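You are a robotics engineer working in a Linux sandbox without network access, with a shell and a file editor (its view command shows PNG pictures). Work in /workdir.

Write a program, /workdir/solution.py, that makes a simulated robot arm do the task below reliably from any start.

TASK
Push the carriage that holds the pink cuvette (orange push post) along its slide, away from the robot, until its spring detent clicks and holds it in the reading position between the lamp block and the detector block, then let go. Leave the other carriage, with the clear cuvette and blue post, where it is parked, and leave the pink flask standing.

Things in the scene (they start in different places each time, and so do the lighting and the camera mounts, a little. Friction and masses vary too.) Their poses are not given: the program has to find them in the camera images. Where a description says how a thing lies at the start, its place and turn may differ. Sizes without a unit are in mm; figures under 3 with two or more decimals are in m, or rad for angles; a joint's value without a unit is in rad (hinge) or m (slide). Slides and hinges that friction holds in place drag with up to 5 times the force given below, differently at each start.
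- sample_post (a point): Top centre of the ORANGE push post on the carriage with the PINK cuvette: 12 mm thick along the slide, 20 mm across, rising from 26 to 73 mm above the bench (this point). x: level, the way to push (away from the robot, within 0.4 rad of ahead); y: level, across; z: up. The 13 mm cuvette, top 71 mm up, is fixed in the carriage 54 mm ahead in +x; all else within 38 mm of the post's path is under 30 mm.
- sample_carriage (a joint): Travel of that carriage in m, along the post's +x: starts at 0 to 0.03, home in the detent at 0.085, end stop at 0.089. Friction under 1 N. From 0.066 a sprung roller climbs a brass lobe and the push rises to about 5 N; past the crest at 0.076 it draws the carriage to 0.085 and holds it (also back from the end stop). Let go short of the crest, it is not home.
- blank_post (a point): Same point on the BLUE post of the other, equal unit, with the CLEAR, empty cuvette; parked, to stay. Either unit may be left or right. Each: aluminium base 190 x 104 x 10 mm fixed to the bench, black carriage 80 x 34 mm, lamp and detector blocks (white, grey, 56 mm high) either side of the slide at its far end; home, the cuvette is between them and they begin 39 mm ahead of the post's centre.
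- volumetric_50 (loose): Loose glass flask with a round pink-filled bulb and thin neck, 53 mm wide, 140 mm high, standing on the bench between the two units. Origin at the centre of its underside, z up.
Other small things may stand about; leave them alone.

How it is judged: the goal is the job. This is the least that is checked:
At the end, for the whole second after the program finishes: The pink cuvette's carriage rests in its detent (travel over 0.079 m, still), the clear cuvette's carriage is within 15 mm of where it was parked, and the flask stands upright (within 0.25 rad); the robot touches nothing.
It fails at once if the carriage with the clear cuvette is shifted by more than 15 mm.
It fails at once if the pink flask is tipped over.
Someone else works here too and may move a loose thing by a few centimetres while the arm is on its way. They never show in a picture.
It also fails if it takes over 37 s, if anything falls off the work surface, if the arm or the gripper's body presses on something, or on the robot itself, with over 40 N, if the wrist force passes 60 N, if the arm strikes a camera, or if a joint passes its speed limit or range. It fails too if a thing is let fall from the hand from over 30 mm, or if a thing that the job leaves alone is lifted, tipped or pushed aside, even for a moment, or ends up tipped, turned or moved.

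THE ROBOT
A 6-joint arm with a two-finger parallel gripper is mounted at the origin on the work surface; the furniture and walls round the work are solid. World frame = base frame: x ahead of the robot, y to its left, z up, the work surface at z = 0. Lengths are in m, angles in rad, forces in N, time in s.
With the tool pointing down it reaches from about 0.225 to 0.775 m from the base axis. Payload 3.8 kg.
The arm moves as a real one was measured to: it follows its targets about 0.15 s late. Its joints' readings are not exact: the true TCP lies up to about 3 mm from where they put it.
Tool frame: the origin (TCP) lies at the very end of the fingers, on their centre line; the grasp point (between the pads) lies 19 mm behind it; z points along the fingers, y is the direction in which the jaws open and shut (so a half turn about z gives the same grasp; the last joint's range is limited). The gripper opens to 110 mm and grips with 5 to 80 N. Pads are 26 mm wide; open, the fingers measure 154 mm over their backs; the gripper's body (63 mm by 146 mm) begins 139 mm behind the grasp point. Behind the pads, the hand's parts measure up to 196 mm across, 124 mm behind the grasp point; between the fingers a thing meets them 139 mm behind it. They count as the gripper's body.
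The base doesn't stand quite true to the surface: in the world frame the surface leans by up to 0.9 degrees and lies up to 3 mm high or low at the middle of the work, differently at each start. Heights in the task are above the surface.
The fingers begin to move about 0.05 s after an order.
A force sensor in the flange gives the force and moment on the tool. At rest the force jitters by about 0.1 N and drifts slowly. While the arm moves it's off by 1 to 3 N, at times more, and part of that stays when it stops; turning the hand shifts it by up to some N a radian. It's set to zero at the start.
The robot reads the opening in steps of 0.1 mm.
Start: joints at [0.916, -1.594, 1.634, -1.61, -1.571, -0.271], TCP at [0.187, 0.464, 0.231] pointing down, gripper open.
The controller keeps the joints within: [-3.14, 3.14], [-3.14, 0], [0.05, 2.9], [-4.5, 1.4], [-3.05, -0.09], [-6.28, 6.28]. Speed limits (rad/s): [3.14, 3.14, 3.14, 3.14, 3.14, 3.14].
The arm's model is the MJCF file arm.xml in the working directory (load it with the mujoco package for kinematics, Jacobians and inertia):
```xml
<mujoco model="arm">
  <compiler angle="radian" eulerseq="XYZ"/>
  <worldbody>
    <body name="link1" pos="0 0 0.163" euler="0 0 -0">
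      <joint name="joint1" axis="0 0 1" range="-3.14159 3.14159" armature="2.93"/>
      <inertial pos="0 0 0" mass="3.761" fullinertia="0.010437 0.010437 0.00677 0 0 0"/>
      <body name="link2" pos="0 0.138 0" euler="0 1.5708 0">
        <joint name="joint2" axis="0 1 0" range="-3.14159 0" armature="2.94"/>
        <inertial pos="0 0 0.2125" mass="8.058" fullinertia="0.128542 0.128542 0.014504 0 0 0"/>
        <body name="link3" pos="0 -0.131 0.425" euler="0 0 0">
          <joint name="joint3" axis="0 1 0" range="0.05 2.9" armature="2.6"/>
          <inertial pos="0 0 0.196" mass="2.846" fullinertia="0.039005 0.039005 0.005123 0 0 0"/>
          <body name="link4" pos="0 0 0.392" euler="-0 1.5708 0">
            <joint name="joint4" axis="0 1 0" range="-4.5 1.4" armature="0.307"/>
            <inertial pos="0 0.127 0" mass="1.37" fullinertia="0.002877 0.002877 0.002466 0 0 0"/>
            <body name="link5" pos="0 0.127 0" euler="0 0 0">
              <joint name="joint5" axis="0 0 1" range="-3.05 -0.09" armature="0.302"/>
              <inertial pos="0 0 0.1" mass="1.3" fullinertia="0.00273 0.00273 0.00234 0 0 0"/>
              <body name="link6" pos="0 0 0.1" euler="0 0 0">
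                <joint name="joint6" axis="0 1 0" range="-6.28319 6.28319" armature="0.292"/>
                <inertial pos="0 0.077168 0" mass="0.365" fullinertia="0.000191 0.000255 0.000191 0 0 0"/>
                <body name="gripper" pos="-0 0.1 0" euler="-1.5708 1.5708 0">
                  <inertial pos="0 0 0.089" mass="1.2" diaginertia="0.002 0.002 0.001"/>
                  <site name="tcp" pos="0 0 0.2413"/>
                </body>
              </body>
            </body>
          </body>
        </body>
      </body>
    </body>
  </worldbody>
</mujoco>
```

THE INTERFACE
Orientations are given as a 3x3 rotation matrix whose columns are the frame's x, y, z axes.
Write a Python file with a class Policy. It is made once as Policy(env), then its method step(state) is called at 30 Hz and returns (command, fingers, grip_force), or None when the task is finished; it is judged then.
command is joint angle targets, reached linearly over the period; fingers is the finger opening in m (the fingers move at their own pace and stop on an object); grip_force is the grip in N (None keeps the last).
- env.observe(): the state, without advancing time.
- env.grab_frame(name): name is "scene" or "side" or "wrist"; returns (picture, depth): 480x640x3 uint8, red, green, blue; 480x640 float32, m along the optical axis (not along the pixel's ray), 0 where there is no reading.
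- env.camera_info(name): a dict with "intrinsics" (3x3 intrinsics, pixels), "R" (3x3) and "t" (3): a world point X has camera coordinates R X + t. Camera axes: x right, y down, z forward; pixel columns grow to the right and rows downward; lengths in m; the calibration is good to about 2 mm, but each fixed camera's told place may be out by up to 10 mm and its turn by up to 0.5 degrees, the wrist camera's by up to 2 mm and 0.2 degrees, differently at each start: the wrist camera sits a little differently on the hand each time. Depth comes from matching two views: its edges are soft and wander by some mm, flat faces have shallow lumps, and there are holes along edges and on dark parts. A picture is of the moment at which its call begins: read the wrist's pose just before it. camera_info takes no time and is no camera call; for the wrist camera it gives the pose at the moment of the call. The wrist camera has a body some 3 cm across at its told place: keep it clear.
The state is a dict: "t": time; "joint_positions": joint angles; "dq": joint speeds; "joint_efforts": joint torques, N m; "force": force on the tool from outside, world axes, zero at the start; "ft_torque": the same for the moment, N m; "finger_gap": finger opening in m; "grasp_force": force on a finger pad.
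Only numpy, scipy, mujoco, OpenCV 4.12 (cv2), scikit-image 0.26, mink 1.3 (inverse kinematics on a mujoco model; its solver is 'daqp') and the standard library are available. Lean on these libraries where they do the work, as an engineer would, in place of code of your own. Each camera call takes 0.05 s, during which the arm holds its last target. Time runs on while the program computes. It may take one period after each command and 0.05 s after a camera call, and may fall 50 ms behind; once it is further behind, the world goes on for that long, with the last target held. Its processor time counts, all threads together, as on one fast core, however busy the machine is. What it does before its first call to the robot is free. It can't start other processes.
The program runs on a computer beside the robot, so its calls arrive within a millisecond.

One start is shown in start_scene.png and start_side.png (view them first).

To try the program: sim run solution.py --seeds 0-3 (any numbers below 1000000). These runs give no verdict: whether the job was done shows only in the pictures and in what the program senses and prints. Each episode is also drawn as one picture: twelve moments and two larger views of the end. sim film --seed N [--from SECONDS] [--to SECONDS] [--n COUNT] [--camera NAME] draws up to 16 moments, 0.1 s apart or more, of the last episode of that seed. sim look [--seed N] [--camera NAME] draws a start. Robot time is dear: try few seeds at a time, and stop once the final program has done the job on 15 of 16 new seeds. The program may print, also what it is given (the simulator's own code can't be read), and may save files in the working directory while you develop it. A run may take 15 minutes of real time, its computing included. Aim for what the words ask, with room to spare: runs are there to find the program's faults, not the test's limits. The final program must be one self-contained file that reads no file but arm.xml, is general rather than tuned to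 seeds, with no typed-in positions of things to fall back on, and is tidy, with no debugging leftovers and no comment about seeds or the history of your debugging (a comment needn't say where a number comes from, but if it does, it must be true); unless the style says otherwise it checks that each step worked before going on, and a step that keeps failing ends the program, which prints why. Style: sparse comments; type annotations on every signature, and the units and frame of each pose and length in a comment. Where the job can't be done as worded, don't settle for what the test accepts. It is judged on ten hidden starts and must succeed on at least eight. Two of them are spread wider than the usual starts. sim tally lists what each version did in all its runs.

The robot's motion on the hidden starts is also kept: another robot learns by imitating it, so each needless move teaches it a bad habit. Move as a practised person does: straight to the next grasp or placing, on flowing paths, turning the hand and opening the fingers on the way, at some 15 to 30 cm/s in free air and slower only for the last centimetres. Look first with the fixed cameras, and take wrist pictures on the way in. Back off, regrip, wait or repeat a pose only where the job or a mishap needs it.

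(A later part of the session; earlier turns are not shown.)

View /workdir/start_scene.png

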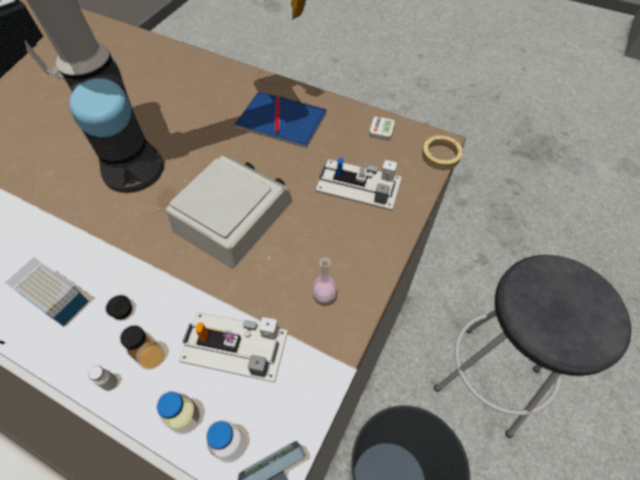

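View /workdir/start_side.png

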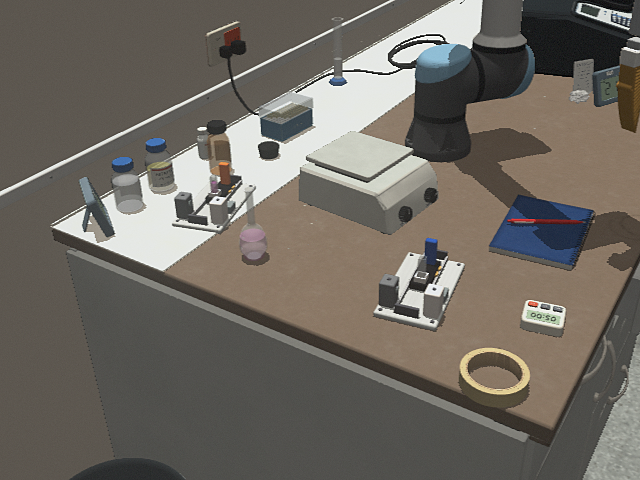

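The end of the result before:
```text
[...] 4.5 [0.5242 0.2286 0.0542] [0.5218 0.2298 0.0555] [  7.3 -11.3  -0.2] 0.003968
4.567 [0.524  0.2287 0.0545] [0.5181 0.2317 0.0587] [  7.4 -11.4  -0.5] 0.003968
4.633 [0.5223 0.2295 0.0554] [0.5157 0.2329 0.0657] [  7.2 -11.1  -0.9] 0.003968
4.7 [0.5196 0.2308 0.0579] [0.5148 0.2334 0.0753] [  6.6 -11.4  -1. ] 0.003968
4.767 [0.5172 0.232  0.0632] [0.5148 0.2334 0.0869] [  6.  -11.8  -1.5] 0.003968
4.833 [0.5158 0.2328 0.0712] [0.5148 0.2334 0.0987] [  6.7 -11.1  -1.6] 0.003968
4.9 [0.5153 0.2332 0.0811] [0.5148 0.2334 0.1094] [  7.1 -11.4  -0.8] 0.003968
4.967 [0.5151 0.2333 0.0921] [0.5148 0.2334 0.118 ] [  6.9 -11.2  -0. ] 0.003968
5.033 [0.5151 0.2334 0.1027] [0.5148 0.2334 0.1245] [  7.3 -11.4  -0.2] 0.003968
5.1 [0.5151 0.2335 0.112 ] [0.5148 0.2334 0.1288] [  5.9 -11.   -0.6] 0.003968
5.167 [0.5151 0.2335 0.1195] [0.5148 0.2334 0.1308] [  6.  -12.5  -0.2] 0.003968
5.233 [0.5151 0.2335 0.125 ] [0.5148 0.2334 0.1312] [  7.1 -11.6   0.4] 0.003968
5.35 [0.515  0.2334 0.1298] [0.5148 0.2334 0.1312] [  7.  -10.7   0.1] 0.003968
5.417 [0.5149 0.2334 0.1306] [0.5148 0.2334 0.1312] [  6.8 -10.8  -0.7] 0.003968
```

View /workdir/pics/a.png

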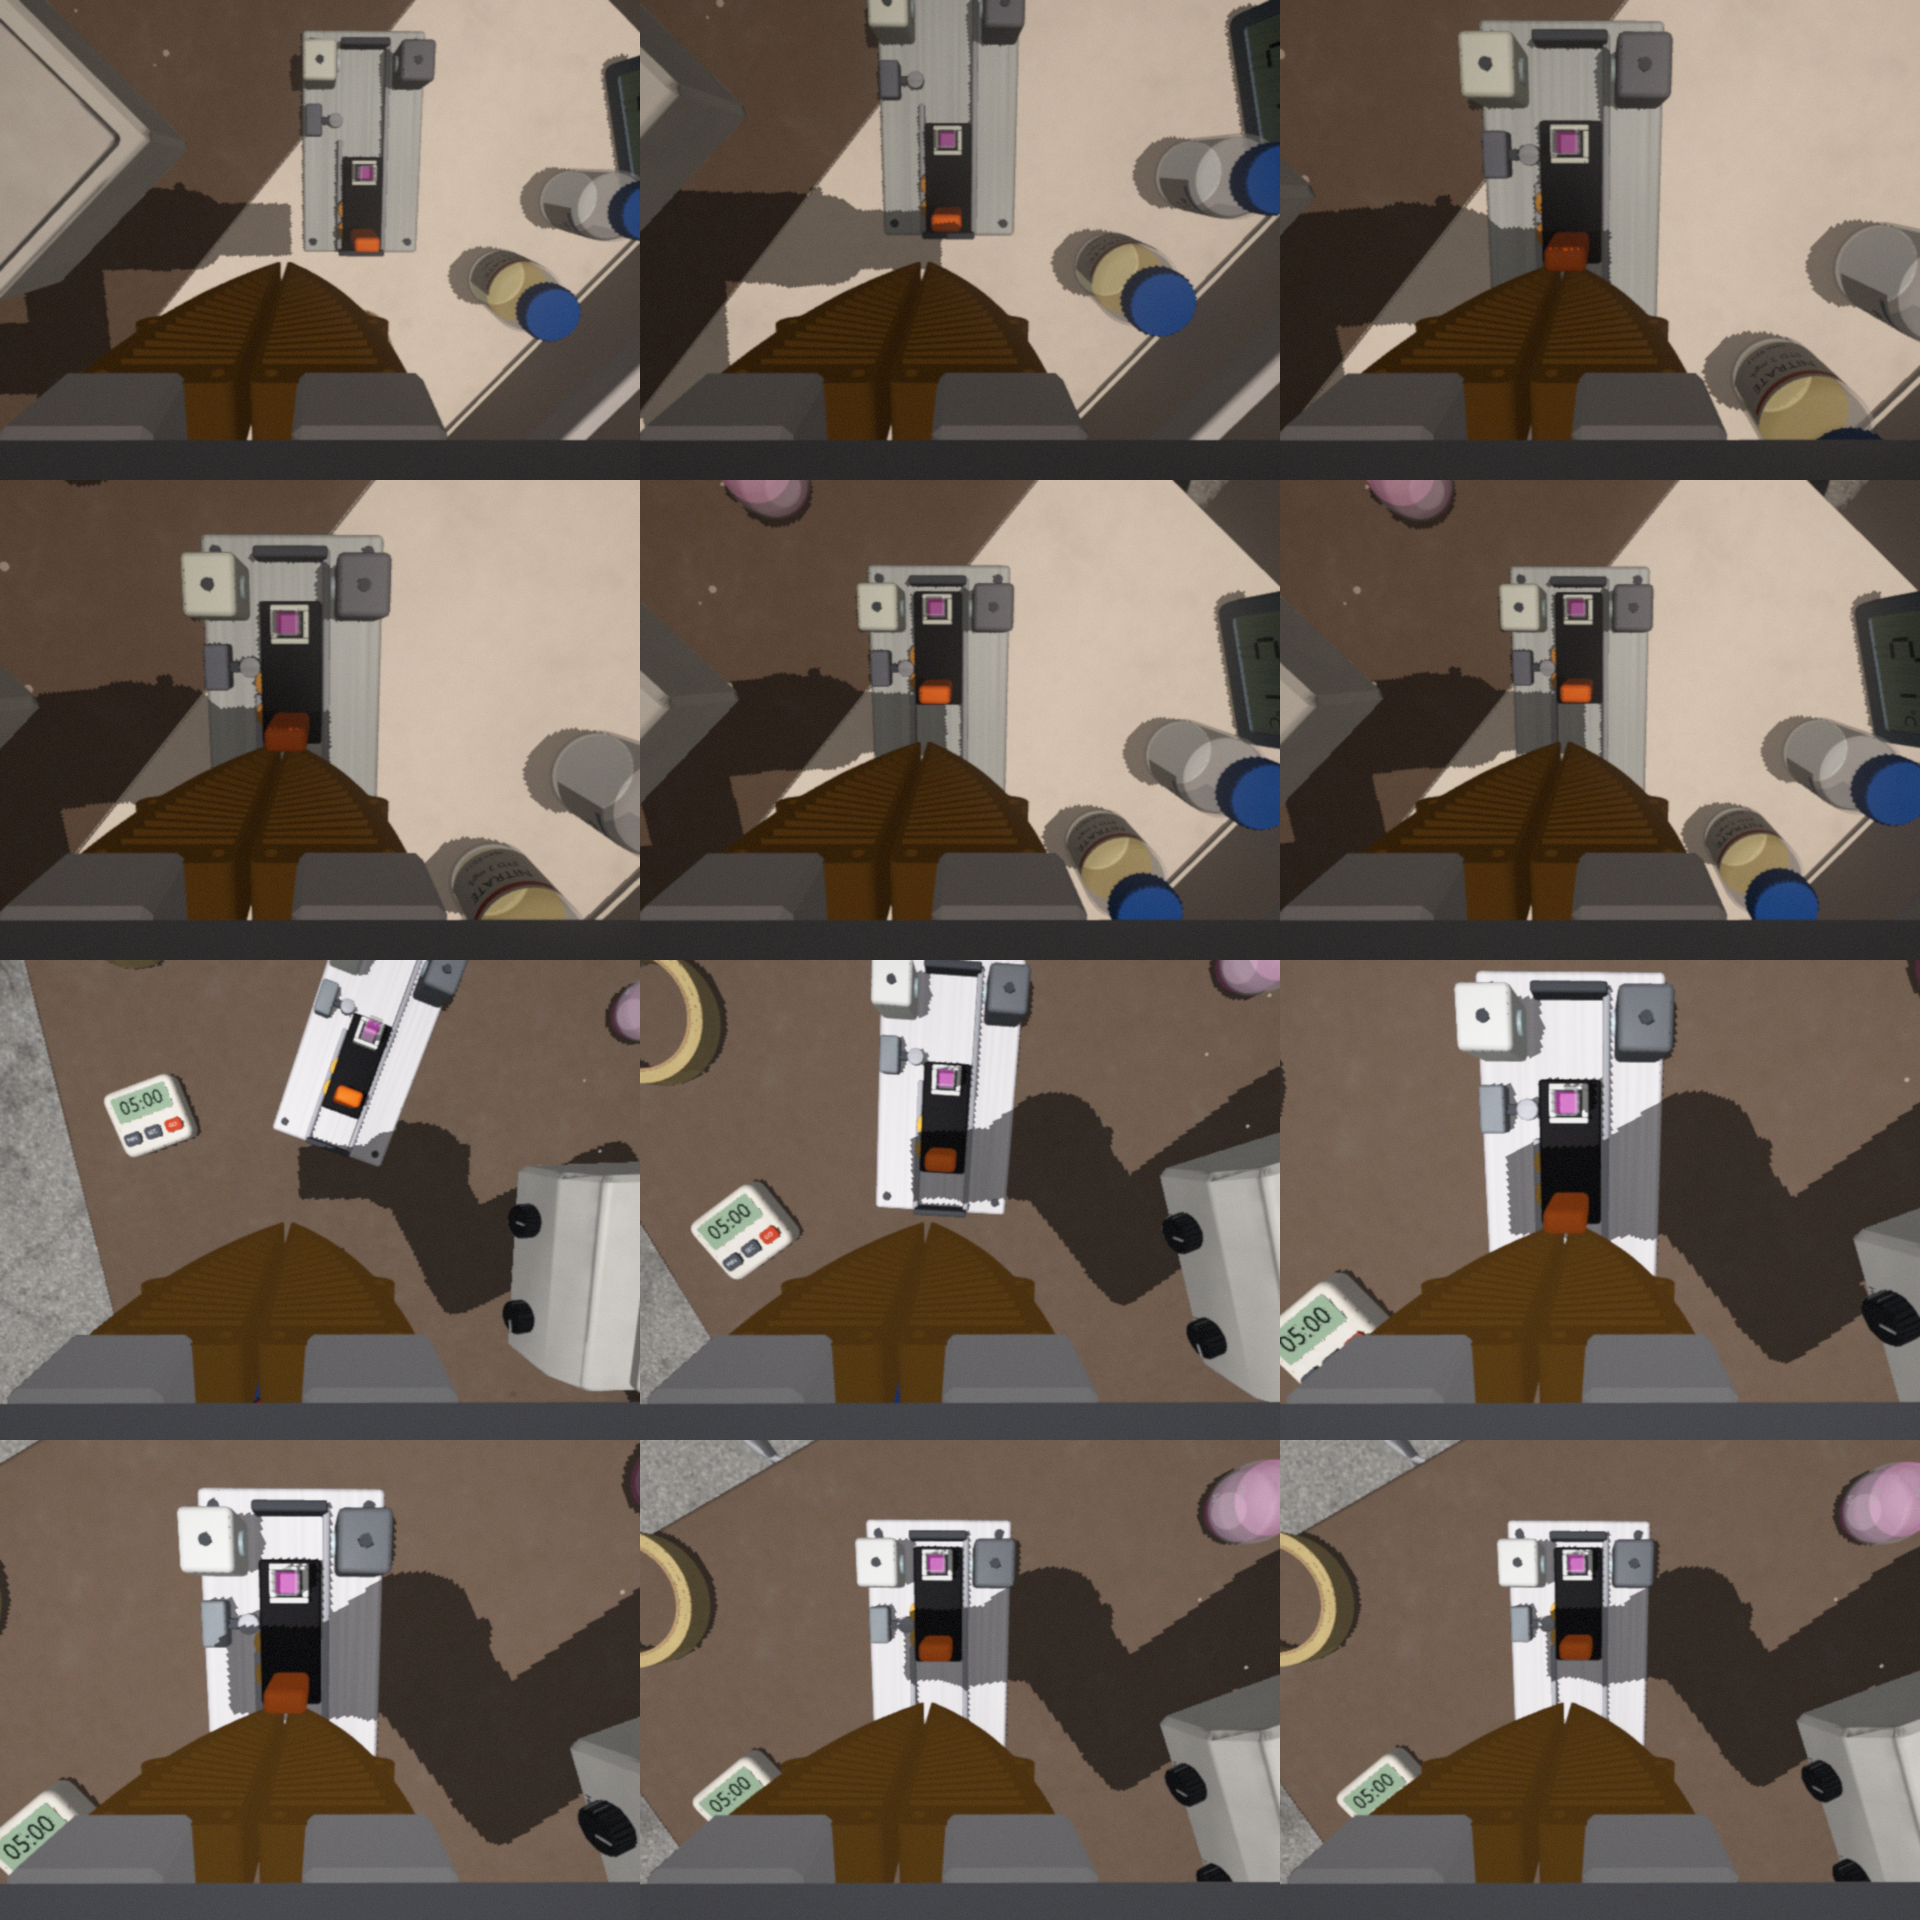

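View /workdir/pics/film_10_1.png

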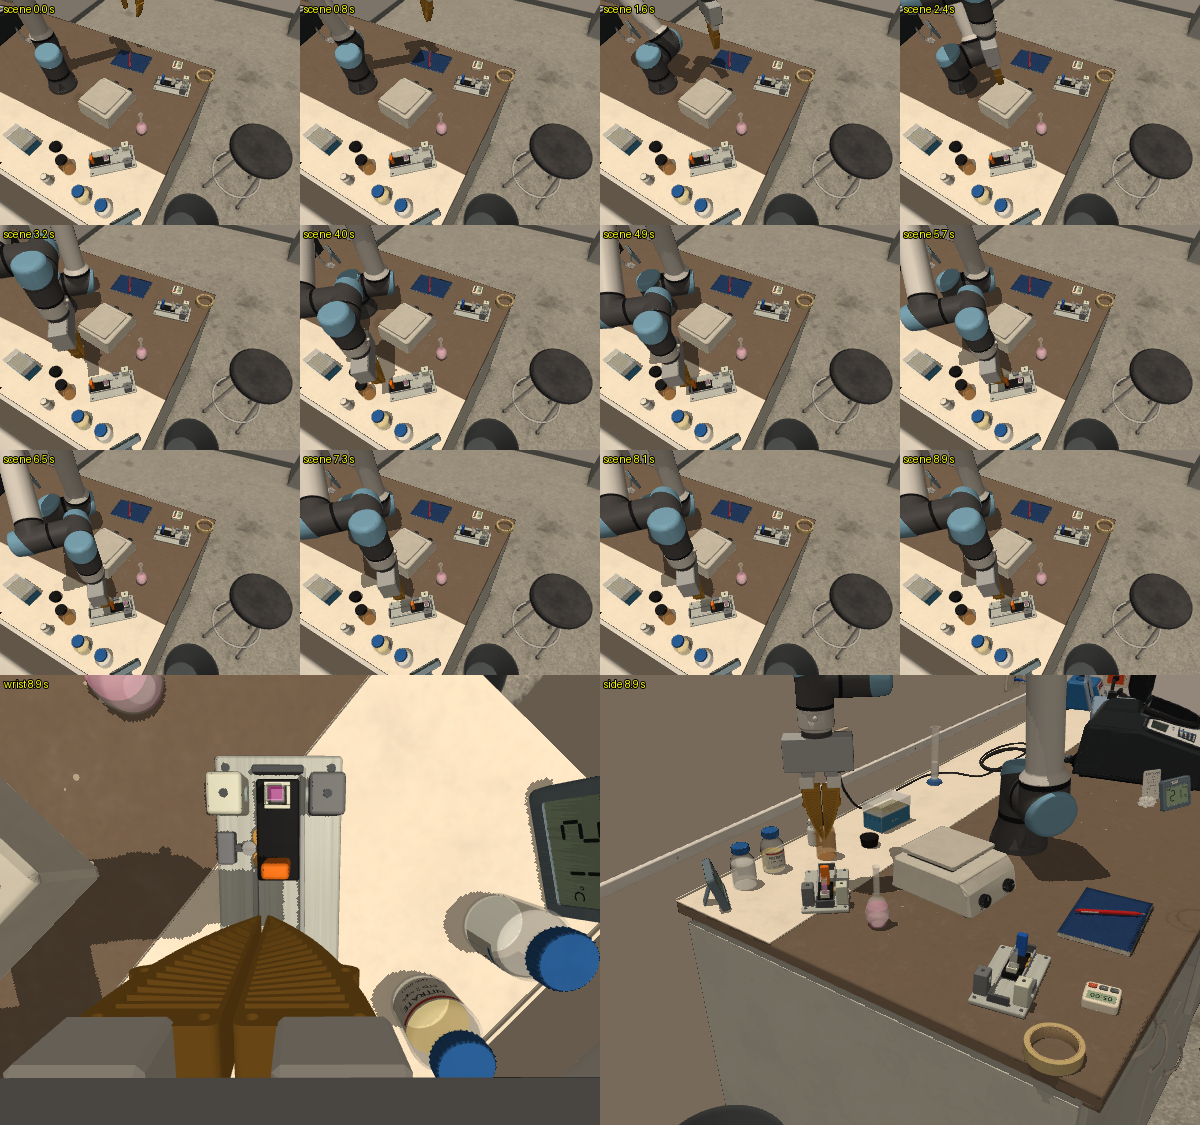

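```bash
cd /workdir; cat > solution.py <<'E'
"""Push the carriage with the orange post along its slide into the detent.

Units are m, rad, N and s. Positions are in the world (base) frame unless a comment says
otherwise. The slide frame has its origin on the bench under the post's centre, x along the
push, y across and z up. Heights are measured from the bench.
"""
from collections.abc import Generator
from dataclasses import dataclass
from typing import Any

import cv2
import mink
import mujoco
import numpy as np
from scipy import ndimage

Command = tuple[np.ndarray, float, float]  # joint targets (rad), opening (m), grip (N)
Motion = Generator[Command, None, None]

PERIOD = 1 / 30  # s

# The unit: m, slide frame.
POST_HALF = (0.006, 0.010)
POST_HEIGHTS = (0.026, 0.073)
CUVETTE_AHEAD = 0.054  # of the post; at home the blocks' centres are as far ahead
LIQUID_HEIGHT = 0.050
BLOCK_ASIDE = 0.038
BLOCK_HEIGHT = 0.056

# The TCP's path: m, slide frame.
CONTACT_BEHIND = POST_HALF[0] + 0.013  # behind the post's centre when the fingers touch it
STAND_OFF = 0.008
CRUISE_HEIGHT = 0.190  # clears the flask wherever it stands
LOOK_HEIGHT = 0.160
LEAVE_HEIGHT = 0.115
COMMIT_HEIGHT = 0.090  # passed only once lined up with the post as the wrist camera saw it
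PUSH_HEIGHT = 0.048
GAUGE_AT = 0.026  # short of home, where the wrist camera sees both blocks
HOME_TOLERANCE = 0.004

FINGER_GAP = 0.004  # m
GRIP = 40.0  # N
CRUISE_SPEED, LEAVE_SPEED = 0.28, 0.18  # m/s
TOUCH_SPEED, PUSH_SPEED, CLICK_SPEED = 0.05, 0.08, 0.025  # m/s
ACCELERATION = 0.5  # m/s^2
BUMP_FORCE, STOP_FORCE = 10.0, 20.0  # N
ATTEMPTS = 3


class StepFailed(Exception):
    """A step kept failing; the message says why."""


@dataclass
class Slide:
    post: np.ndarray  # m, world: the point on the bench under the post's centre
    heading: float  # rad about world z: the way to push
    to_go: float  # m along the slide from the post to its home position


def turn(heading: float) -> np.ndarray:
    """Rotation matrix for `heading` rad about z."""
    c, s = np.cos(heading), np.sin(heading)
    return np.array([[c, -s, 0.0], [s, c, 0.0], [0.0, 0.0, 1.0]])


class View:
    """One picture, with each pixel's world point and height above the bench (m)."""

    def __init__(self, picture: np.ndarray, depth: np.ndarray, info: dict[str, np.ndarray]) -> None:
        self.K, self.R, self.t = (np.asarray(info[key]) for key in ("intrinsics", "R", "t"))
        self.eye = -self.R.T @ self.t  # m, world
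        self.hsv = cv2.cvtColor(picture, cv2.COLOR_RGB2HSV)
        self.valid = depth > 0
        v, u = np.indices(depth.shape, dtype=np.float32)
        to_world = np.c_[self.R.T @ np.linalg.inv(self.K), self.eye]
        self.points = cv2.transform(cv2.merge([u * depth, v * depth, depth]), to_world)
        self.plane = self.fit_bench()
        a, b, c = self.plane
        self.height = cv2.transform(self.points, np.array([[-a, -b, 1.0, -c]]))

    def fit_bench(self) -> np.ndarray:
        """Coefficients (a, b, c) of the bench plane z = a x + b y + c (m, world)."""
        points = self.points[::6, ::6][self.valid[::6, ::6]].astype(float)
        points = points[(abs(points[:, 2]) < 0.04) & (np.hypot(points[:, 0], points[:, 1]) < 0.9)]
        if len(points) < 200:
            return np.zeros(3)
        rows = np.c_[points[:, :2], np.ones(len(points))]
        plane = np.array([0.0, 0.0, np.percentile(points[:, 2], 35)])
        for tolerance in (0.012, 0.007, 0.005, 0.004, 0.003, 0.003):
            near = abs(rows @ plane - points[:, 2]) < tolerance
            plane = np.linalg.lstsq(rows[near], points[near, 2], rcond=None)[0]
        return plane

    def project(self, points: np.ndarray) -> np.ndarray:
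        """Pixels (column, row) of `points` (m, world)."""
        pixels = (points @ self.R.T + self.t) @ self.K.T
        return pixels[..., :2] / pixels[..., 2:]

    def foot(self, pixel: np.ndarray, height: float) -> np.ndarray:
        """Bench point (m, world) under a thing seen at `pixel` that is `height` m up."""
        ray = self.R.T @ np.linalg.solve(self.K, (pixel[0], pixel[1], 1.0))
        normal = np.array([-self.plane[0], -self.plane[1], 1.0])
        reach = (height + self.plane[2] - normal @ self.eye) / (normal @ ray)
        return self.eye + reach * ray - (0.0, 0.0, height)

    def blobs(self, mask: np.ndarray, height: float) -> list["Blob"]:
        """The connected parts of `mask`, taken to be centred `height` m above the bench."""
        _, labels, stats, centres = cv2.connectedComponentsWithStats(mask.astype(np.uint8))
        found = []
        for label in np.flatnonzero(stats[1:, cv2.CC_STAT_AREA] > 25) + 1:
            left, top, columns, rows, pixels = stats[label]
            box = np.s_[top:top + rows, left:left + columns]
            heights = self.height[box][(labels[box] == label) & self.valid[box]]
            foot = self.foot(centres[label], height)
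            scale = (self.R @ (foot + (0.0, 0.0, height)) + self.t)[2] / self.K[0, 0]
            peak = float(np.percentile(heights, 90)) if heights.size else height
            found.append(Blob(foot, peak, int(pixels), float(pixels * scale ** 2)))
        return found


@dataclass
class Blob:
    foot: np.ndarray  # m, world: the bench point under its centre
    peak: float  # m above the bench
    pixels: int
    area: float  # m^2 across the line of sight


def nearest(blobs: list[Blob], point: np.ndarray, within: float) -> Blob | None:
    """The blob closest to `point` (m, world), if one is `within` m of it in plan."""
    distances = [np.linalg.norm((blob.foot - point)[:2]) for blob in blobs]
    return blobs[int(np.argmin(distances))] if blobs and min(distances) < within else None


def orange_posts(view: View) -> list[Blob]:
    """Orange blobs that are about as high and as large as the post."""
    orange = cv2.inRange(view.hsv, (4, 120, 40), (17, 255, 255)) > 0
    raised = (view.height > 0.018) & (view.height < 0.095) | ~view.valid
    return [blob for blob in view.blobs(orange & raised, np.mean(POST_HEIGHTS))
            if 0.04 < blob.peak < 0.085 and 1.5e-4 < blob.area < 2e-3]


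def match_unit(view: View, post: np.ndarray) -> tuple[float, Slide]:
    """Score (up to 1) and result of the best fit of the two blocks ahead of `post` (m, world)."""
    cell, reach = 0.002, 0.2  # m, plan of the heights round the post
    size = round(2 * reach / cell)
    tall = view.valid & (view.height > 0.04)
    cells = np.floor((view.points[tall][:, :2] - post[:2] + reach) / cell).astype(int)
    inside = ((cells >= 0) & (cells < size)).all(axis=1)
    plan = np.zeros((size, size), np.float32)
    np.maximum.at(plan, tuple(cells[inside].T), view.height[tall][inside])
    plan = cv2.morphologyEx(plan, cv2.MORPH_CLOSE, np.ones((3, 3), np.uint8))
    block_like = cv2.blur(((plan > 0) & (plan < BLOCK_HEIGHT + 0.012)).astype(np.float32), (13, 13))
    occupied = cv2.blur((plan > 0).astype(np.float32), (7, 7))
    heading, to_go = np.meshgrid(np.arange(-1.3, 1.3, 0.015), np.arange(0.0, 0.1, 0.002))

    def sample(grid: np.ndarray, ahead: float, aside: float) -> np.ndarray:
        """`grid` at an offset (m, slide frame) from midway between the blocks, for every fit."""
        along = to_go + CUVETTE_AHEAD + ahead
        x = along * np.cos(heading) - aside * np.sin(heading)
        y = along * np.sin(heading) + aside * np.cos(heading)
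        return ndimage.map_coordinates(grid, (np.array([x, y]) + reach) / cell - 0.5, order=1)

    score = np.sqrt(abs(sample(block_like, 0.0, BLOCK_ASIDE) * sample(block_like, 0.0, -BLOCK_ASIDE)))
    for ahead in (-0.032, 0.032):
        for aside in (-BLOCK_ASIDE, BLOCK_ASIDE):
            score -= 0.25 * sample(occupied, ahead, aside)
    best = np.unravel_index(score.argmax(), score.shape)
    return float(score[best]), Slide(post, float(heading[best]), float(to_go[best]))


def find_slide(views: list[View]) -> Slide | None:
    """The unit with the orange post, averaged over the fixed views that agree on it."""
    fits = [match_unit(view, blob.foot) for view in views for blob in orange_posts(view)]
    slides = [slide for score, slide in sorted(fits, key=lambda fit: -fit[0]) if score > 0.4]
    if not slides:
        return None
    best = slides[0]
    agreed = [slide for slide in slides if np.linalg.norm((slide.post - best.post)[:2]) < 0.035
              and abs(slide.heading - best.heading) < 0.15]
    return Slide(np.mean([slide.post for slide in agreed], axis=0),
                 float(np.mean([slide.heading for slide in agreed])),
                 float(np.mean([slide.to_go for slide in agreed])))


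def sight_post(view: View, slide: Slide) -> np.ndarray | None:
    """The post's foot (m, world) from a wrist view, if its whole outline shows near `slide`."""
    blob = nearest(orange_posts(view), slide.post, 0.04)
    if blob is None:
        return None
    corners = np.array([(x * POST_HALF[0], y * POST_HALF[1], z)
                        for x in (-1, 1) for y in (-1, 1) for z in POST_HEIGHTS])
    pixels = view.project(blob.foot + corners @ turn(slide.heading).T)
    outline = cv2.moments(cv2.convexHull(pixels.astype(np.float32)))
    if not 0.6 < blob.pixels / outline["m00"] < 1.5:
        return None
    centre = np.array([outline["m10"], outline["m01"]]) / outline["m00"]
    return 2 * blob.foot - view.foot(centre, np.mean(POST_HEIGHTS))


def gauge(view: View, slide: Slide) -> Slide | None:
    """Measure the pink cuvette against the two blocks in a wrist view from above them."""
    axes = turn(slide.heading)
    home = slide.post + axes[:, 0] * (slide.to_go + CUVETTE_AHEAD)
    tops = view.valid & (abs(view.height - BLOCK_HEIGHT) < 0.008)
    tops = cv2.morphologyEx(tops.astype(np.uint8), cv2.MORPH_CLOSE, np.ones((3, 3), np.uint8))
    blocks = [blob for blob in view.blobs(tops, BLOCK_HEIGHT) if 3.5e-4 < blob.area < 1.2e-3]
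    left, right = (nearest(blocks, home + side * BLOCK_ASIDE * axes[:, 1], 0.025) for side in (1, -1))
    if left is None or right is None:
        return None
    middle, across = (left.foot + right.foot) / 2, left.foot - right.foot
    heading = float(np.arctan2(-across[0], across[1]))
    axes = turn(heading)
    pink = cv2.inRange(view.hsv, (135, 55, 40), (175, 255, 255))
    cuvettes = [blob for blob in view.blobs(pink, LIQUID_HEIGHT)
                if 4e-5 < blob.area < 5e-4 and abs((blob.foot - middle) @ axes[:, 1]) < 0.012]
    cuvette = nearest(cuvettes, middle, 0.1)
    if cuvette is None:
        return None
    return Slide(cuvette.foot - CUVETTE_AHEAD * axes[:, 0], heading,
                 float((middle - cuvette.foot) @ axes[:, 0]))


def rounded(corners: np.ndarray, cuts: list[tuple[float, float]]) -> np.ndarray:
    """Evenly spaced points along `corners` (m), each bend rounded `cuts` m before and after it."""
    s = np.linspace(0, 1, 60)[:, None]
    pieces = [corners[:1]]
    for before, corner, after, cut in zip(corners, corners[1:], corners[2:], cuts):
        first, last = (corner + (other - corner) * length / max(np.linalg.norm(other - corner), length / 0.75)
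                       for other, length in zip((before, after), cut))
        pieces.append((1 - s) ** 2 * first + 2 * s * (1 - s) * corner + s ** 2 * last)
    points = np.vstack(pieces + [corners[-1:]])
    arc = np.r_[0, np.cumsum(np.linalg.norm(np.diff(points, axis=0), axis=1))]
    even = np.linspace(0, arc[-1], int(arc[-1] / 0.0005) + 2)
    return np.column_stack([np.interp(even, arc, axis) for axis in points.T])


def timed(points: np.ndarray, limit: np.ndarray, end_speed: float) -> np.ndarray:
    """One point per period along evenly spaced `points` (m), from rest, within `limit` (m/s)."""
    spacing = np.linalg.norm(points[1] - points[0])
    squared = limit ** 2
    squared[0], squared[-1] = 0.0, end_speed ** 2
    gain = 2 * ACCELERATION * spacing * np.arange(len(points))
    squared = np.minimum.accumulate(squared - gain) + gain
    squared = np.minimum.accumulate((squared + gain)[::-1])[::-1] - gain
    speed = np.sqrt(np.maximum(squared, 0.0))
    times = np.r_[0, np.cumsum(2 * spacing / (speed[1:] + speed[:-1]))]
    ticks = np.linspace(0, times[-1], int(np.ceil(times[-1] / PERIOD)) + 1)[1:]
    return np.column_stack([np.interp(ticks, times, axis) for axis in points.T])


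class Arm:
    """Kinematics of the arm with its tool pointing down and the wrist camera leading."""

    def __init__(self) -> None:
        model = mujoco.MjModel.from_xml_path("arm.xml")
        self.measured = mink.Configuration(model)
        self.commanded = mink.Configuration(model)
        self.task = mink.FrameTask("tcp", "site", position_cost=1.0, orientation_cost=0.5)

    def pose(self, joints: np.ndarray) -> tuple[np.ndarray, float]:
        """TCP position (m, world) and heading of the tool's -x axis (rad about world z)."""
        self.measured.update(np.asarray(joints))
        pose = self.measured.get_transform_frame_to_world("tcp", "site").as_matrix()
        return pose[:3, 3], float(np.arctan2(-pose[1, 0], -pose[0, 0]))

    def solve(self, position: np.ndarray, heading: float) -> np.ndarray:
        """Joint angles (rad) next to the last ones for a TCP pose as given by `pose`."""
        rotation = mink.SO3.from_matrix(turn(heading) @ np.diag([-1.0, 1.0, -1.0]))
        self.task.set_target(mink.SE3.from_rotation_and_translation(rotation, position))
        for _ in range(3):
            velocity = mink.solve_ik(self.commanded, [self.task], PERIOD, "daqp", damping=1e-6)
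            self.commanded.integrate_inplace(velocity, PERIOD)
        return self.commanded.q


class Policy:
    def __init__(self, env: Any) -> None:
        self.arm = Arm()
        self.env = env
        self.state = env.observe()
        self.arm.commanded.update(np.array(self.state["joint_positions"]))
        # The TCP's last target: m, world, and rad about world z.
        self.target, self.heading = self.arm.pose(self.state["joint_positions"])
        self.free_force = np.zeros(3)  # N, world: the sensor's reading without contact
        self.job = self.run()

    def step(self, state: dict[str, Any]) -> Command | None:
        self.state = state
        try:
            return next(self.job, None)
        except StepFailed as failure:
            print(f"Stopped: {failure}")
            return None

    def look(self, camera: str) -> View:
        info = self.env.camera_info(camera)
        return View(*self.env.grab_frame(camera), info)

    def tcp(self) -> np.ndarray:
        """The measured TCP position (m, world)."""
        return self.arm.pose(self.state["joint_positions"])[0]

    def move(self, position: np.ndarray, heading: float) -> Command:
        """The command for a TCP `position` (m, world) and `heading` (rad about world z)."""
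        self.target, self.heading = position, heading
        return self.arm.solve(position, heading), FINGER_GAP, GRIP

    def run(self) -> Motion:
        slide = self.survey()
        for _ in range(ATTEMPTS):
            if (yield from self.approach(slide)):
                yield from self.push(slide)
            yield from self.leave()
            slide = yield from self.inspect(slide)
            if abs(slide.to_go) < HOME_TOLERANCE:
                print(f"Done: the carriage rests {1000 * abs(slide.to_go):.1f} mm from home.")
                return
            print(f"The carriage is still {1000 * slide.to_go:.1f} mm from home.")
        raise StepFailed(f"the detent did not take the carriage in {ATTEMPTS} attempts.")

    def survey(self) -> Slide:
        for _ in range(ATTEMPTS):
            slide = find_slide([self.look("scene"), self.look("side")])
            if slide is not None:
                return slide
        raise StepFailed("the fixed cameras show no unit with an orange post.")

    def approach(self, slide: Slide) -> Generator[Command, None, bool]:
        """Swing over and down to the post, refining `slide` on the way; False after a bump."""
        axes = turn(slide.heading)
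        start = (self.target - slide.post) @ axes  # m, slide frame, as is the path
        behind = -CONTACT_BEHIND - STAND_OFF
        corners = np.array([start, (behind, 0, min(start[2], CRUISE_HEIGHT)),
                            (behind, 0, PUSH_HEIGHT), (-CONTACT_BEHIND, 0, PUSH_HEIGHT)])
        points = rounded(corners, [(0.13, 0.10), (0.016, 0.006)])
        limit = np.interp(points[:, 2], (PUSH_HEIGHT + 0.007, COMMIT_HEIGHT, CRUISE_HEIGHT),
                          (TOUCH_SPEED, 0.12, CRUISE_SPEED))
        path = timed(points, limit, TOUCH_SPEED)
        turning = max(int(np.sum(path[:, 2] > LOOK_HEIGHT)) + 3, 8)
        headings = np.interp(np.cos(np.minimum(np.arange(1, len(path) + 1) / turning, 1) * np.pi),
                             (-1, 1), (slide.heading, self.heading))
        origin, drift = slide.post.copy(), np.zeros(3)  # m, m/s: eases onto the refined post
        sighted, misses, index = False, 0, 0
        while index < len(path):
            point = path[index]
            if not sighted and point[2] < LOOK_HEIGHT:
                post = sight_post(self.look("wrist"), slide)
                sighted = post is not None
                if sighted:
                    slide.post = post
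                elif (misses := misses + 1) > 20:
                    raise StepFailed("the wrist camera cannot find the orange post.")
            drift += PERIOD * (144 * (slide.post - origin) - 24 * drift)
            origin += PERIOD * drift
            lined_up = sighted and np.linalg.norm(slide.post - origin) < 0.003
            force = np.asarray(self.state["force"])
            if point[2] > COMMIT_HEIGHT:
                self.free_force += 0.3 * (force - self.free_force)
            elif force[2] - self.free_force[2] > BUMP_FORCE:
                self.target = self.tcp()
                return False
            yield self.move(origin + axes @ point, headings[index])
            if lined_up or point[2] > COMMIT_HEIGHT:
                index += 1
        return True

    def push(self, slide: Slide) -> Motion:
        """Push the post home, gauging the rest of the stroke just before the detent."""
        start, along = self.target, turn(slide.heading)[:, 0]
        stroke, pushed, speed = slide.to_go, 0.0, TOUCH_SPEED  # m from `start`, m/s
        looks_left = ATTEMPTS
        deadline = self.state["t"] + 5.0
        while self.state["t"] < deadline:
            reached = (self.tcp() - start) @ along
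            if stroke - reached < 0.001:
                return
            if (self.free_force - self.state["force"]) @ along > STOP_FORCE:
                break
            # The gauge gives the stroke only while the fingers are driving the carriage.
            if looks_left and reached > 0.008 and stroke - pushed < GAUGE_AT:
                seen = gauge(self.look("wrist"), slide)
                looks_left -= 1
                if seen is not None:
                    stroke, looks_left = reached + seen.to_go, 0
            wanted = np.interp(stroke - pushed, (0.016, 0.040), (CLICK_SPEED, PUSH_SPEED))
            speed = min(wanted, speed + ACCELERATION * PERIOD)
            pushed = min(pushed + speed * PERIOD, stroke)
            yield self.move(start + pushed * along, slide.heading)
        self.target = self.tcp()

    def leave(self) -> Motion:
        """Draw back from the post and up in one curve."""
        offsets = np.array([(0, 0, 0), (-0.012, 0, 0.005), (-0.012, 0, LEAVE_HEIGHT - PUSH_HEIGHT)])
        points = rounded(self.target + offsets @ turn(self.heading).T, [(0.008, 0.02)])
        for point in timed(points, np.full(len(points), LEAVE_SPEED), 0.0):
            yield self.move(point, self.heading)

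    def inspect(self, slide: Slide) -> Generator[Command, None, Slide]:
        """Where the released carriage has come to rest."""
        for _ in range(2 * ATTEMPTS):
            seen = gauge(self.look("wrist"), slide)
            if seen is not None:
                return seen
            yield self.move(self.target, self.heading)
        raise StepFailed("the wrist camera cannot confirm that the cuvette is between the blocks.")
E
cat > t3.py <<'E'
from solution import *
import pickle,time,glob
np.set_printoptions(precision=4,suppress=True,linewidth=160)
arm=Arm()
for k in range(8):
  d=pickle.load(open(f'data/g{k}.pkl','rb'))
  V=[View(*d[n][0],d[n][1]) for n in ('scene','side')]
  print(k,find_slide(V),[[(round(b.area*1e6),round(b.peak,3)) for b in orange_posts(v)] for v in V])
for f in sorted(glob.glob('data/r*.pkl')):
    log,fr=pickle.load(open(f,'rb'))
    sl=find_slide([View(*x[1],x[2]) for x in fr[:2]]);print(sl)
    for j,(n,fm,i,st) in enumerate(fr[2:]):
        t=time.process_time();v=View(*fm,i);p=sight_post(v,sl);t1=time.process_time();g=gauge(v,sl);t2=time.process_time()
        if j==0: sl.post=p
        al=turn(sl.heading)[:,0];r=(arm.pose(st['joint_positions'])[0]-sl.post)@al+CONTACT_BEHIND
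        print(j,p,g,'reached',round(r,4),g and round(r+g.to_go,4),v.plane,round(t1-t,3),round(t2-t1,3))
        tops = v.valid & (abs(v.height - BLOCK_HEIGHT) < 0.008)
        print('    blocks',[(b.foot[:2],round(b.area*1e6),round(b.peak,4)) for b in v.blobs(tops,.056) if 2e-4<b.area<2e-3])
        pink = cv2.inRange(v.hsv, (135, 55, 40), (175, 255, 255))
        print('    pink',[(round(b.area*1e6),round(b.peak,4)) for b in v.blobs(pink,.05)],np.median(v.hsv[pink>0],0),'post',[(round(b.area*1e6),b.pixels) for b in orange_posts(v)])
        if g:
            u=v.project(g.post+[0,0,.073]).astype(int);print('    posthsv',v.hsv[u[1],u[0]])
E
python3 t3.py
```

```text
0 Slide(post=array([ 0.5426,  0.1609, -0.0061]), heading=-0.8200000000000032, to_go=0.065) [[(764, 0.066), (1386, 0.079)], [(687, 0.06)]]
1 Slide(post=array([ 0.4291, -0.2929,  0.0043]), heading=0.702499999999987, to_go=0.086) [[(635, 0.065)], [(456, np.float64(0.049)), (243, np.float64(0.049)), (851, 0.054)]]
2 Slide(post=array([ 0.3971, -0.2005, -0.0044]), heading=0.3199999999999894, to_go=0.077) [[(684, 0.067), (763, 0.073)], [(869, 0.057)]]
3 Slide(post=array([0.4897, 0.2437, 0.0115]), heading=-0.46750000000000547, to_go=0.057) [[(744, 0.063)], [(838, 0.059)]]
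4 Slide(post=array([ 0.5191, -0.2616, -0.0022]), heading=0.08749999999999092, to_go=0.049) [[(410, 0.064)], [(672, np.float64(0.049)), (887, np.float64(0.049)), (298, np.float64(0.049)), (833, 0.052)]]
5 Slide(post=array([0.5126, 0.1914, 0.0026]), heading=-0.22750000000000703, to_go=0.08) [[(599, 0.058)], [(877, 0.06)]]
6 Slide(post=array([0.4678, 0.2757, 0.0038]), heading=-0.010000000000008447, to_go=0.066) [[(530, 0.064), (164, 0.044)], [(886, 0.062)]]
7 Slide(post=array([ 0.4858, -0.2016, -0.0012]), heading=-0.7300000000000038, to_go=0.07) [[(464, 0.062), (938, 0.076)], [(561, 0.05)]]
Slide(post=array([ 0.4293, -0.2927,  0.0045]), heading=0.709999999999987, to_go=0.086)
0 [ 0.4245 -0.2938  0.0049] Slide(post=array([ 0.4245, -0.2945,  0.0038]), heading=0.7041917719927161, to_go=0.08271232198161796) reached 0.0217 0.1044 [-0.0134 -0.0161  0.0059] 0.025 0.019
    blocks [(array([ 0.3375, -0.0938]), 1421, 0.0625), (array([ 0.5514, -0.2328]), 700, 0.0554), (array([ 0.5046, -0.1776]), 714, 0.0559), (array([ 0.5588, -0.4023]), 539, 0.0627), (array([ 0.4723, -0.3983]), 425, 0.0621), (array([ 0.4566, -0.5002]), 1808, 0.0622)]
    pink [(106, 0.0616)] [159. 112. 143.] post [(403, 608)]
    posthsv [ 10 198 207]
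1 [ 0.4248 -0.2941  0.0047] Slide(post=array([ 0.4245, -0.294 ,  0.0034]), heading=0.7017632758587486, to_go=0.07562985593065868) reached -0.0031 0.0726 [-0.0154 -0.0174  0.0061] 0.031 0.024
    blocks [(array([ 0.5004, -0.1829]), 460, 0.056), (array([ 0.5466, -0.2376]), 448, 0.0555), (array([ 0.3617, -0.1149]), 1007, 0.0624), (array([ 0.558 , -0.4038]), 496, 0.0628), (array([ 0.4729, -0.3984]), 314, 0.0626), (array([ 0.4681, -0.5   ]), 1730, 0.0624)]
    pink [(112, 0.0592)] [159. 114. 140.] post [(354, 734)]
    posthsv [  9 195 119]
2 None Slide(post=array([ 0.4625, -0.2622,  0.0026]), heading=0.7050230240131299, to_go=0.033869898220860416) reached 0.0507 0.0845 [-0.0114 -0.0165  0.0046] 0.029 0.021
    blocks [(array([ 0.5066, -0.1785]), 758, 0.0559), (array([ 0.553, -0.233]), 711, 0.0552), (array([ 0.5579, -0.3984]), 494, 0.0623), (array([ 0.4808, -0.398 ]), 525, 0.0624)]
    pink [(111, 0.0629)] [160. 118. 144.] post []
    posthsv [ 10 230 100]
3 None Slide(post=array([ 0.4761, -0.2504,  0.0024]), heading=0.6996350337107629, to_go=0.016859061586548596) reached 0.0689 0.0858 [-0.0099 -0.0163  0.004 ] 0.026 0.021
    blocks [(array([ 0.5077, -0.1779]), 742, 0.056), (array([ 0.5536, -0.2324]), 687, 0.0552), (array([ 0.5601, -0.3973]), 498, 0.0626), (array([ 0.4861, -0.3975]), 473, 0.0624)]
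    pink [(110, 0.0623)] [160. 118. 146.] post []
    posthsv [ 10 220 103]
4 None Slide(post=array([ 0.4893, -0.2401,  0.0022]), heading=0.7093690862613992, to_go=-4.4202427440545735e-05) reached 0.0744 0.0744 [-0.0112 -0.0161  0.0048] 0.025 0.026
    blocks [(array([ 0.5136, -0.0792]), 329, 0.0603), (array([ 0.507 , -0.1779]), 720, 0.0559), (array([ 0.554 , -0.2327]), 632, 0.0553), (array([ 0.5299, -0.2045]), 206, 0.0622), (array([ 0.3731, -0.1117]), 863, 0.0623), (array([ 0.5653, -0.3996]), 515, 0.0627), (array([ 0.4806, -0.3984]), 483, 0.0624), (array([ 0.5264, -0.4995]), 696, 0.0619)]
    pink [(427, 0.0599), (58, 0.0329), (117, 0.0617)] [170.  71. 147.] post [(359, 811)]
    posthsv [ 10 210 206]
5 None Slide(post=array([ 0.4895, -0.2399,  0.0022]), heading=0.7101314211775035, to_go=-0.0004735761393216936) reached 0.0744 0.0739 [-0.0113 -0.0161  0.0049] 0.031 0.038
    blocks [(array([ 0.5143, -0.0782]), 381, 0.0616), (array([ 0.5069, -0.1779]), 707, 0.0559), (array([ 0.5537, -0.2324]), 658, 0.0552), (array([ 0.3715, -0.1097]), 971, 0.0624), (array([ 0.5656, -0.3997]), 503, 0.0627), (array([ 0.4792, -0.3984]), 475, 0.0624), (array([ 0.527 , -0.4995]), 873, 0.062)]
    pink [(517, 0.0613), (65, 0.033), (117, 0.0622)] [170.  70. 148.] post [(358, 778)]
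    posthsv [ 11 211 207]
Slide(post=array([0.4897, 0.2437, 0.0114]), heading=-0.46750000000000547, to_go=0.056)
0 [0.4922 0.245  0.0064] None reached -0.0676 None [0.0035 0.009  0.0025] 0.024 0.022
    blocks [(array([0.5695, 0.1647]), 650, 0.0572)]
    pink [(128, 0.0188), (147, 0.0653)] [156.  87. 126.] post [(344, 548)]
1 [0.4923 0.2449 0.0062] Slide(post=array([0.4925, 0.2448, 0.0062]), heading=-0.4690443265454834, to_go=0.054477829879805026) reached -0.0165 0.038 [0.0043 0.0085 0.002 ] 0.028 0.026
    blocks [(array([0.6051, 0.2272]), 736, 0.0573), (array([0.5726, 0.1628]), 771, 0.0572), (array([0.5409, 0.2208]), 205, 0.0625)]
    pink [(95, 0.0206), (138, 0.0563), (113, 0.0624)] [161.  69. 180.] post [(362, 754)]
    posthsv [ 11 218 131]
2 None Slide(post=array([0.5094, 0.2367, 0.006 ]), heading=-0.47593915204945525, to_go=0.03671643783806183) reached 0.0205 0.0572 [0.0047 0.0085 0.0016] 0.024 0.014
    blocks [(array([0.6063, 0.2265]), 797, 0.0573), (array([0.5732, 0.1624]), 745, 0.0573)]
    pink [(19, 0.0071), (109, 0.0616)] [155. 108. 200.] post []
    posthsv [ 11 221 137]
3 None Slide(post=array([0.5261, 0.228 , 0.006 ]), heading=-0.4790687928960196, to_go=0.018272082656939102) reached 0.0393 0.0576 [0.0046 0.0084 0.0016] 0.026 0.014
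    blocks [(array([0.6066, 0.226 ]), 752, 0.0572), (array([0.5735, 0.1624]), 734, 0.0571), (array([0.3889, 0.0975]), 473, 0.0549)]
    pink [(70, 0.0144), (110, 0.062)] [155. 106. 154.] post []
    posthsv [ 11 227 135]
4 None Slide(post=array([0.5432, 0.219 , 0.006 ]), heading=-0.4759137374594547, to_go=-0.0004346893643474298) reached 0.0447 0.0442 [0.0044 0.0084 0.0018] 0.027 0.024
    blocks [(array([0.5338, 0.0015]), 810, 0.0624), (array([0.6071, 0.2261]), 729, 0.0572), (array([0.5741, 0.1623]), 700, 0.0572), (array([0.3736, 0.0847]), 1858, 0.0627)]
    pink [(545, 0.0643), (84, 0.02), (115, 0.064)] [161.  60. 183.] post [(369, 842)]
    posthsv [ 11 224 130]
5 None Slide(post=array([0.5427, 0.2185, 0.0061]), heading=-0.46393576468365133, to_go=-0.00016892589378043755) reached 0.0445 0.0443 [0.0046 0.0081 0.0018] 0.023 0.015
    blocks [(array([0.5332, 0.0007]), 879, 0.0625), (array([0.6068, 0.2262]), 740, 0.0571), (array([0.5747, 0.1622]), 703, 0.0571), (array([0.3722, 0.0838]), 1945, 0.0628)]
    pink [(690, 0.0671), (79, 0.0213), (12, 0.0577), (111, 0.0627)] [162.  60. 182.] post [(372, 818)]
    posthsv [ 11 220 131]
```

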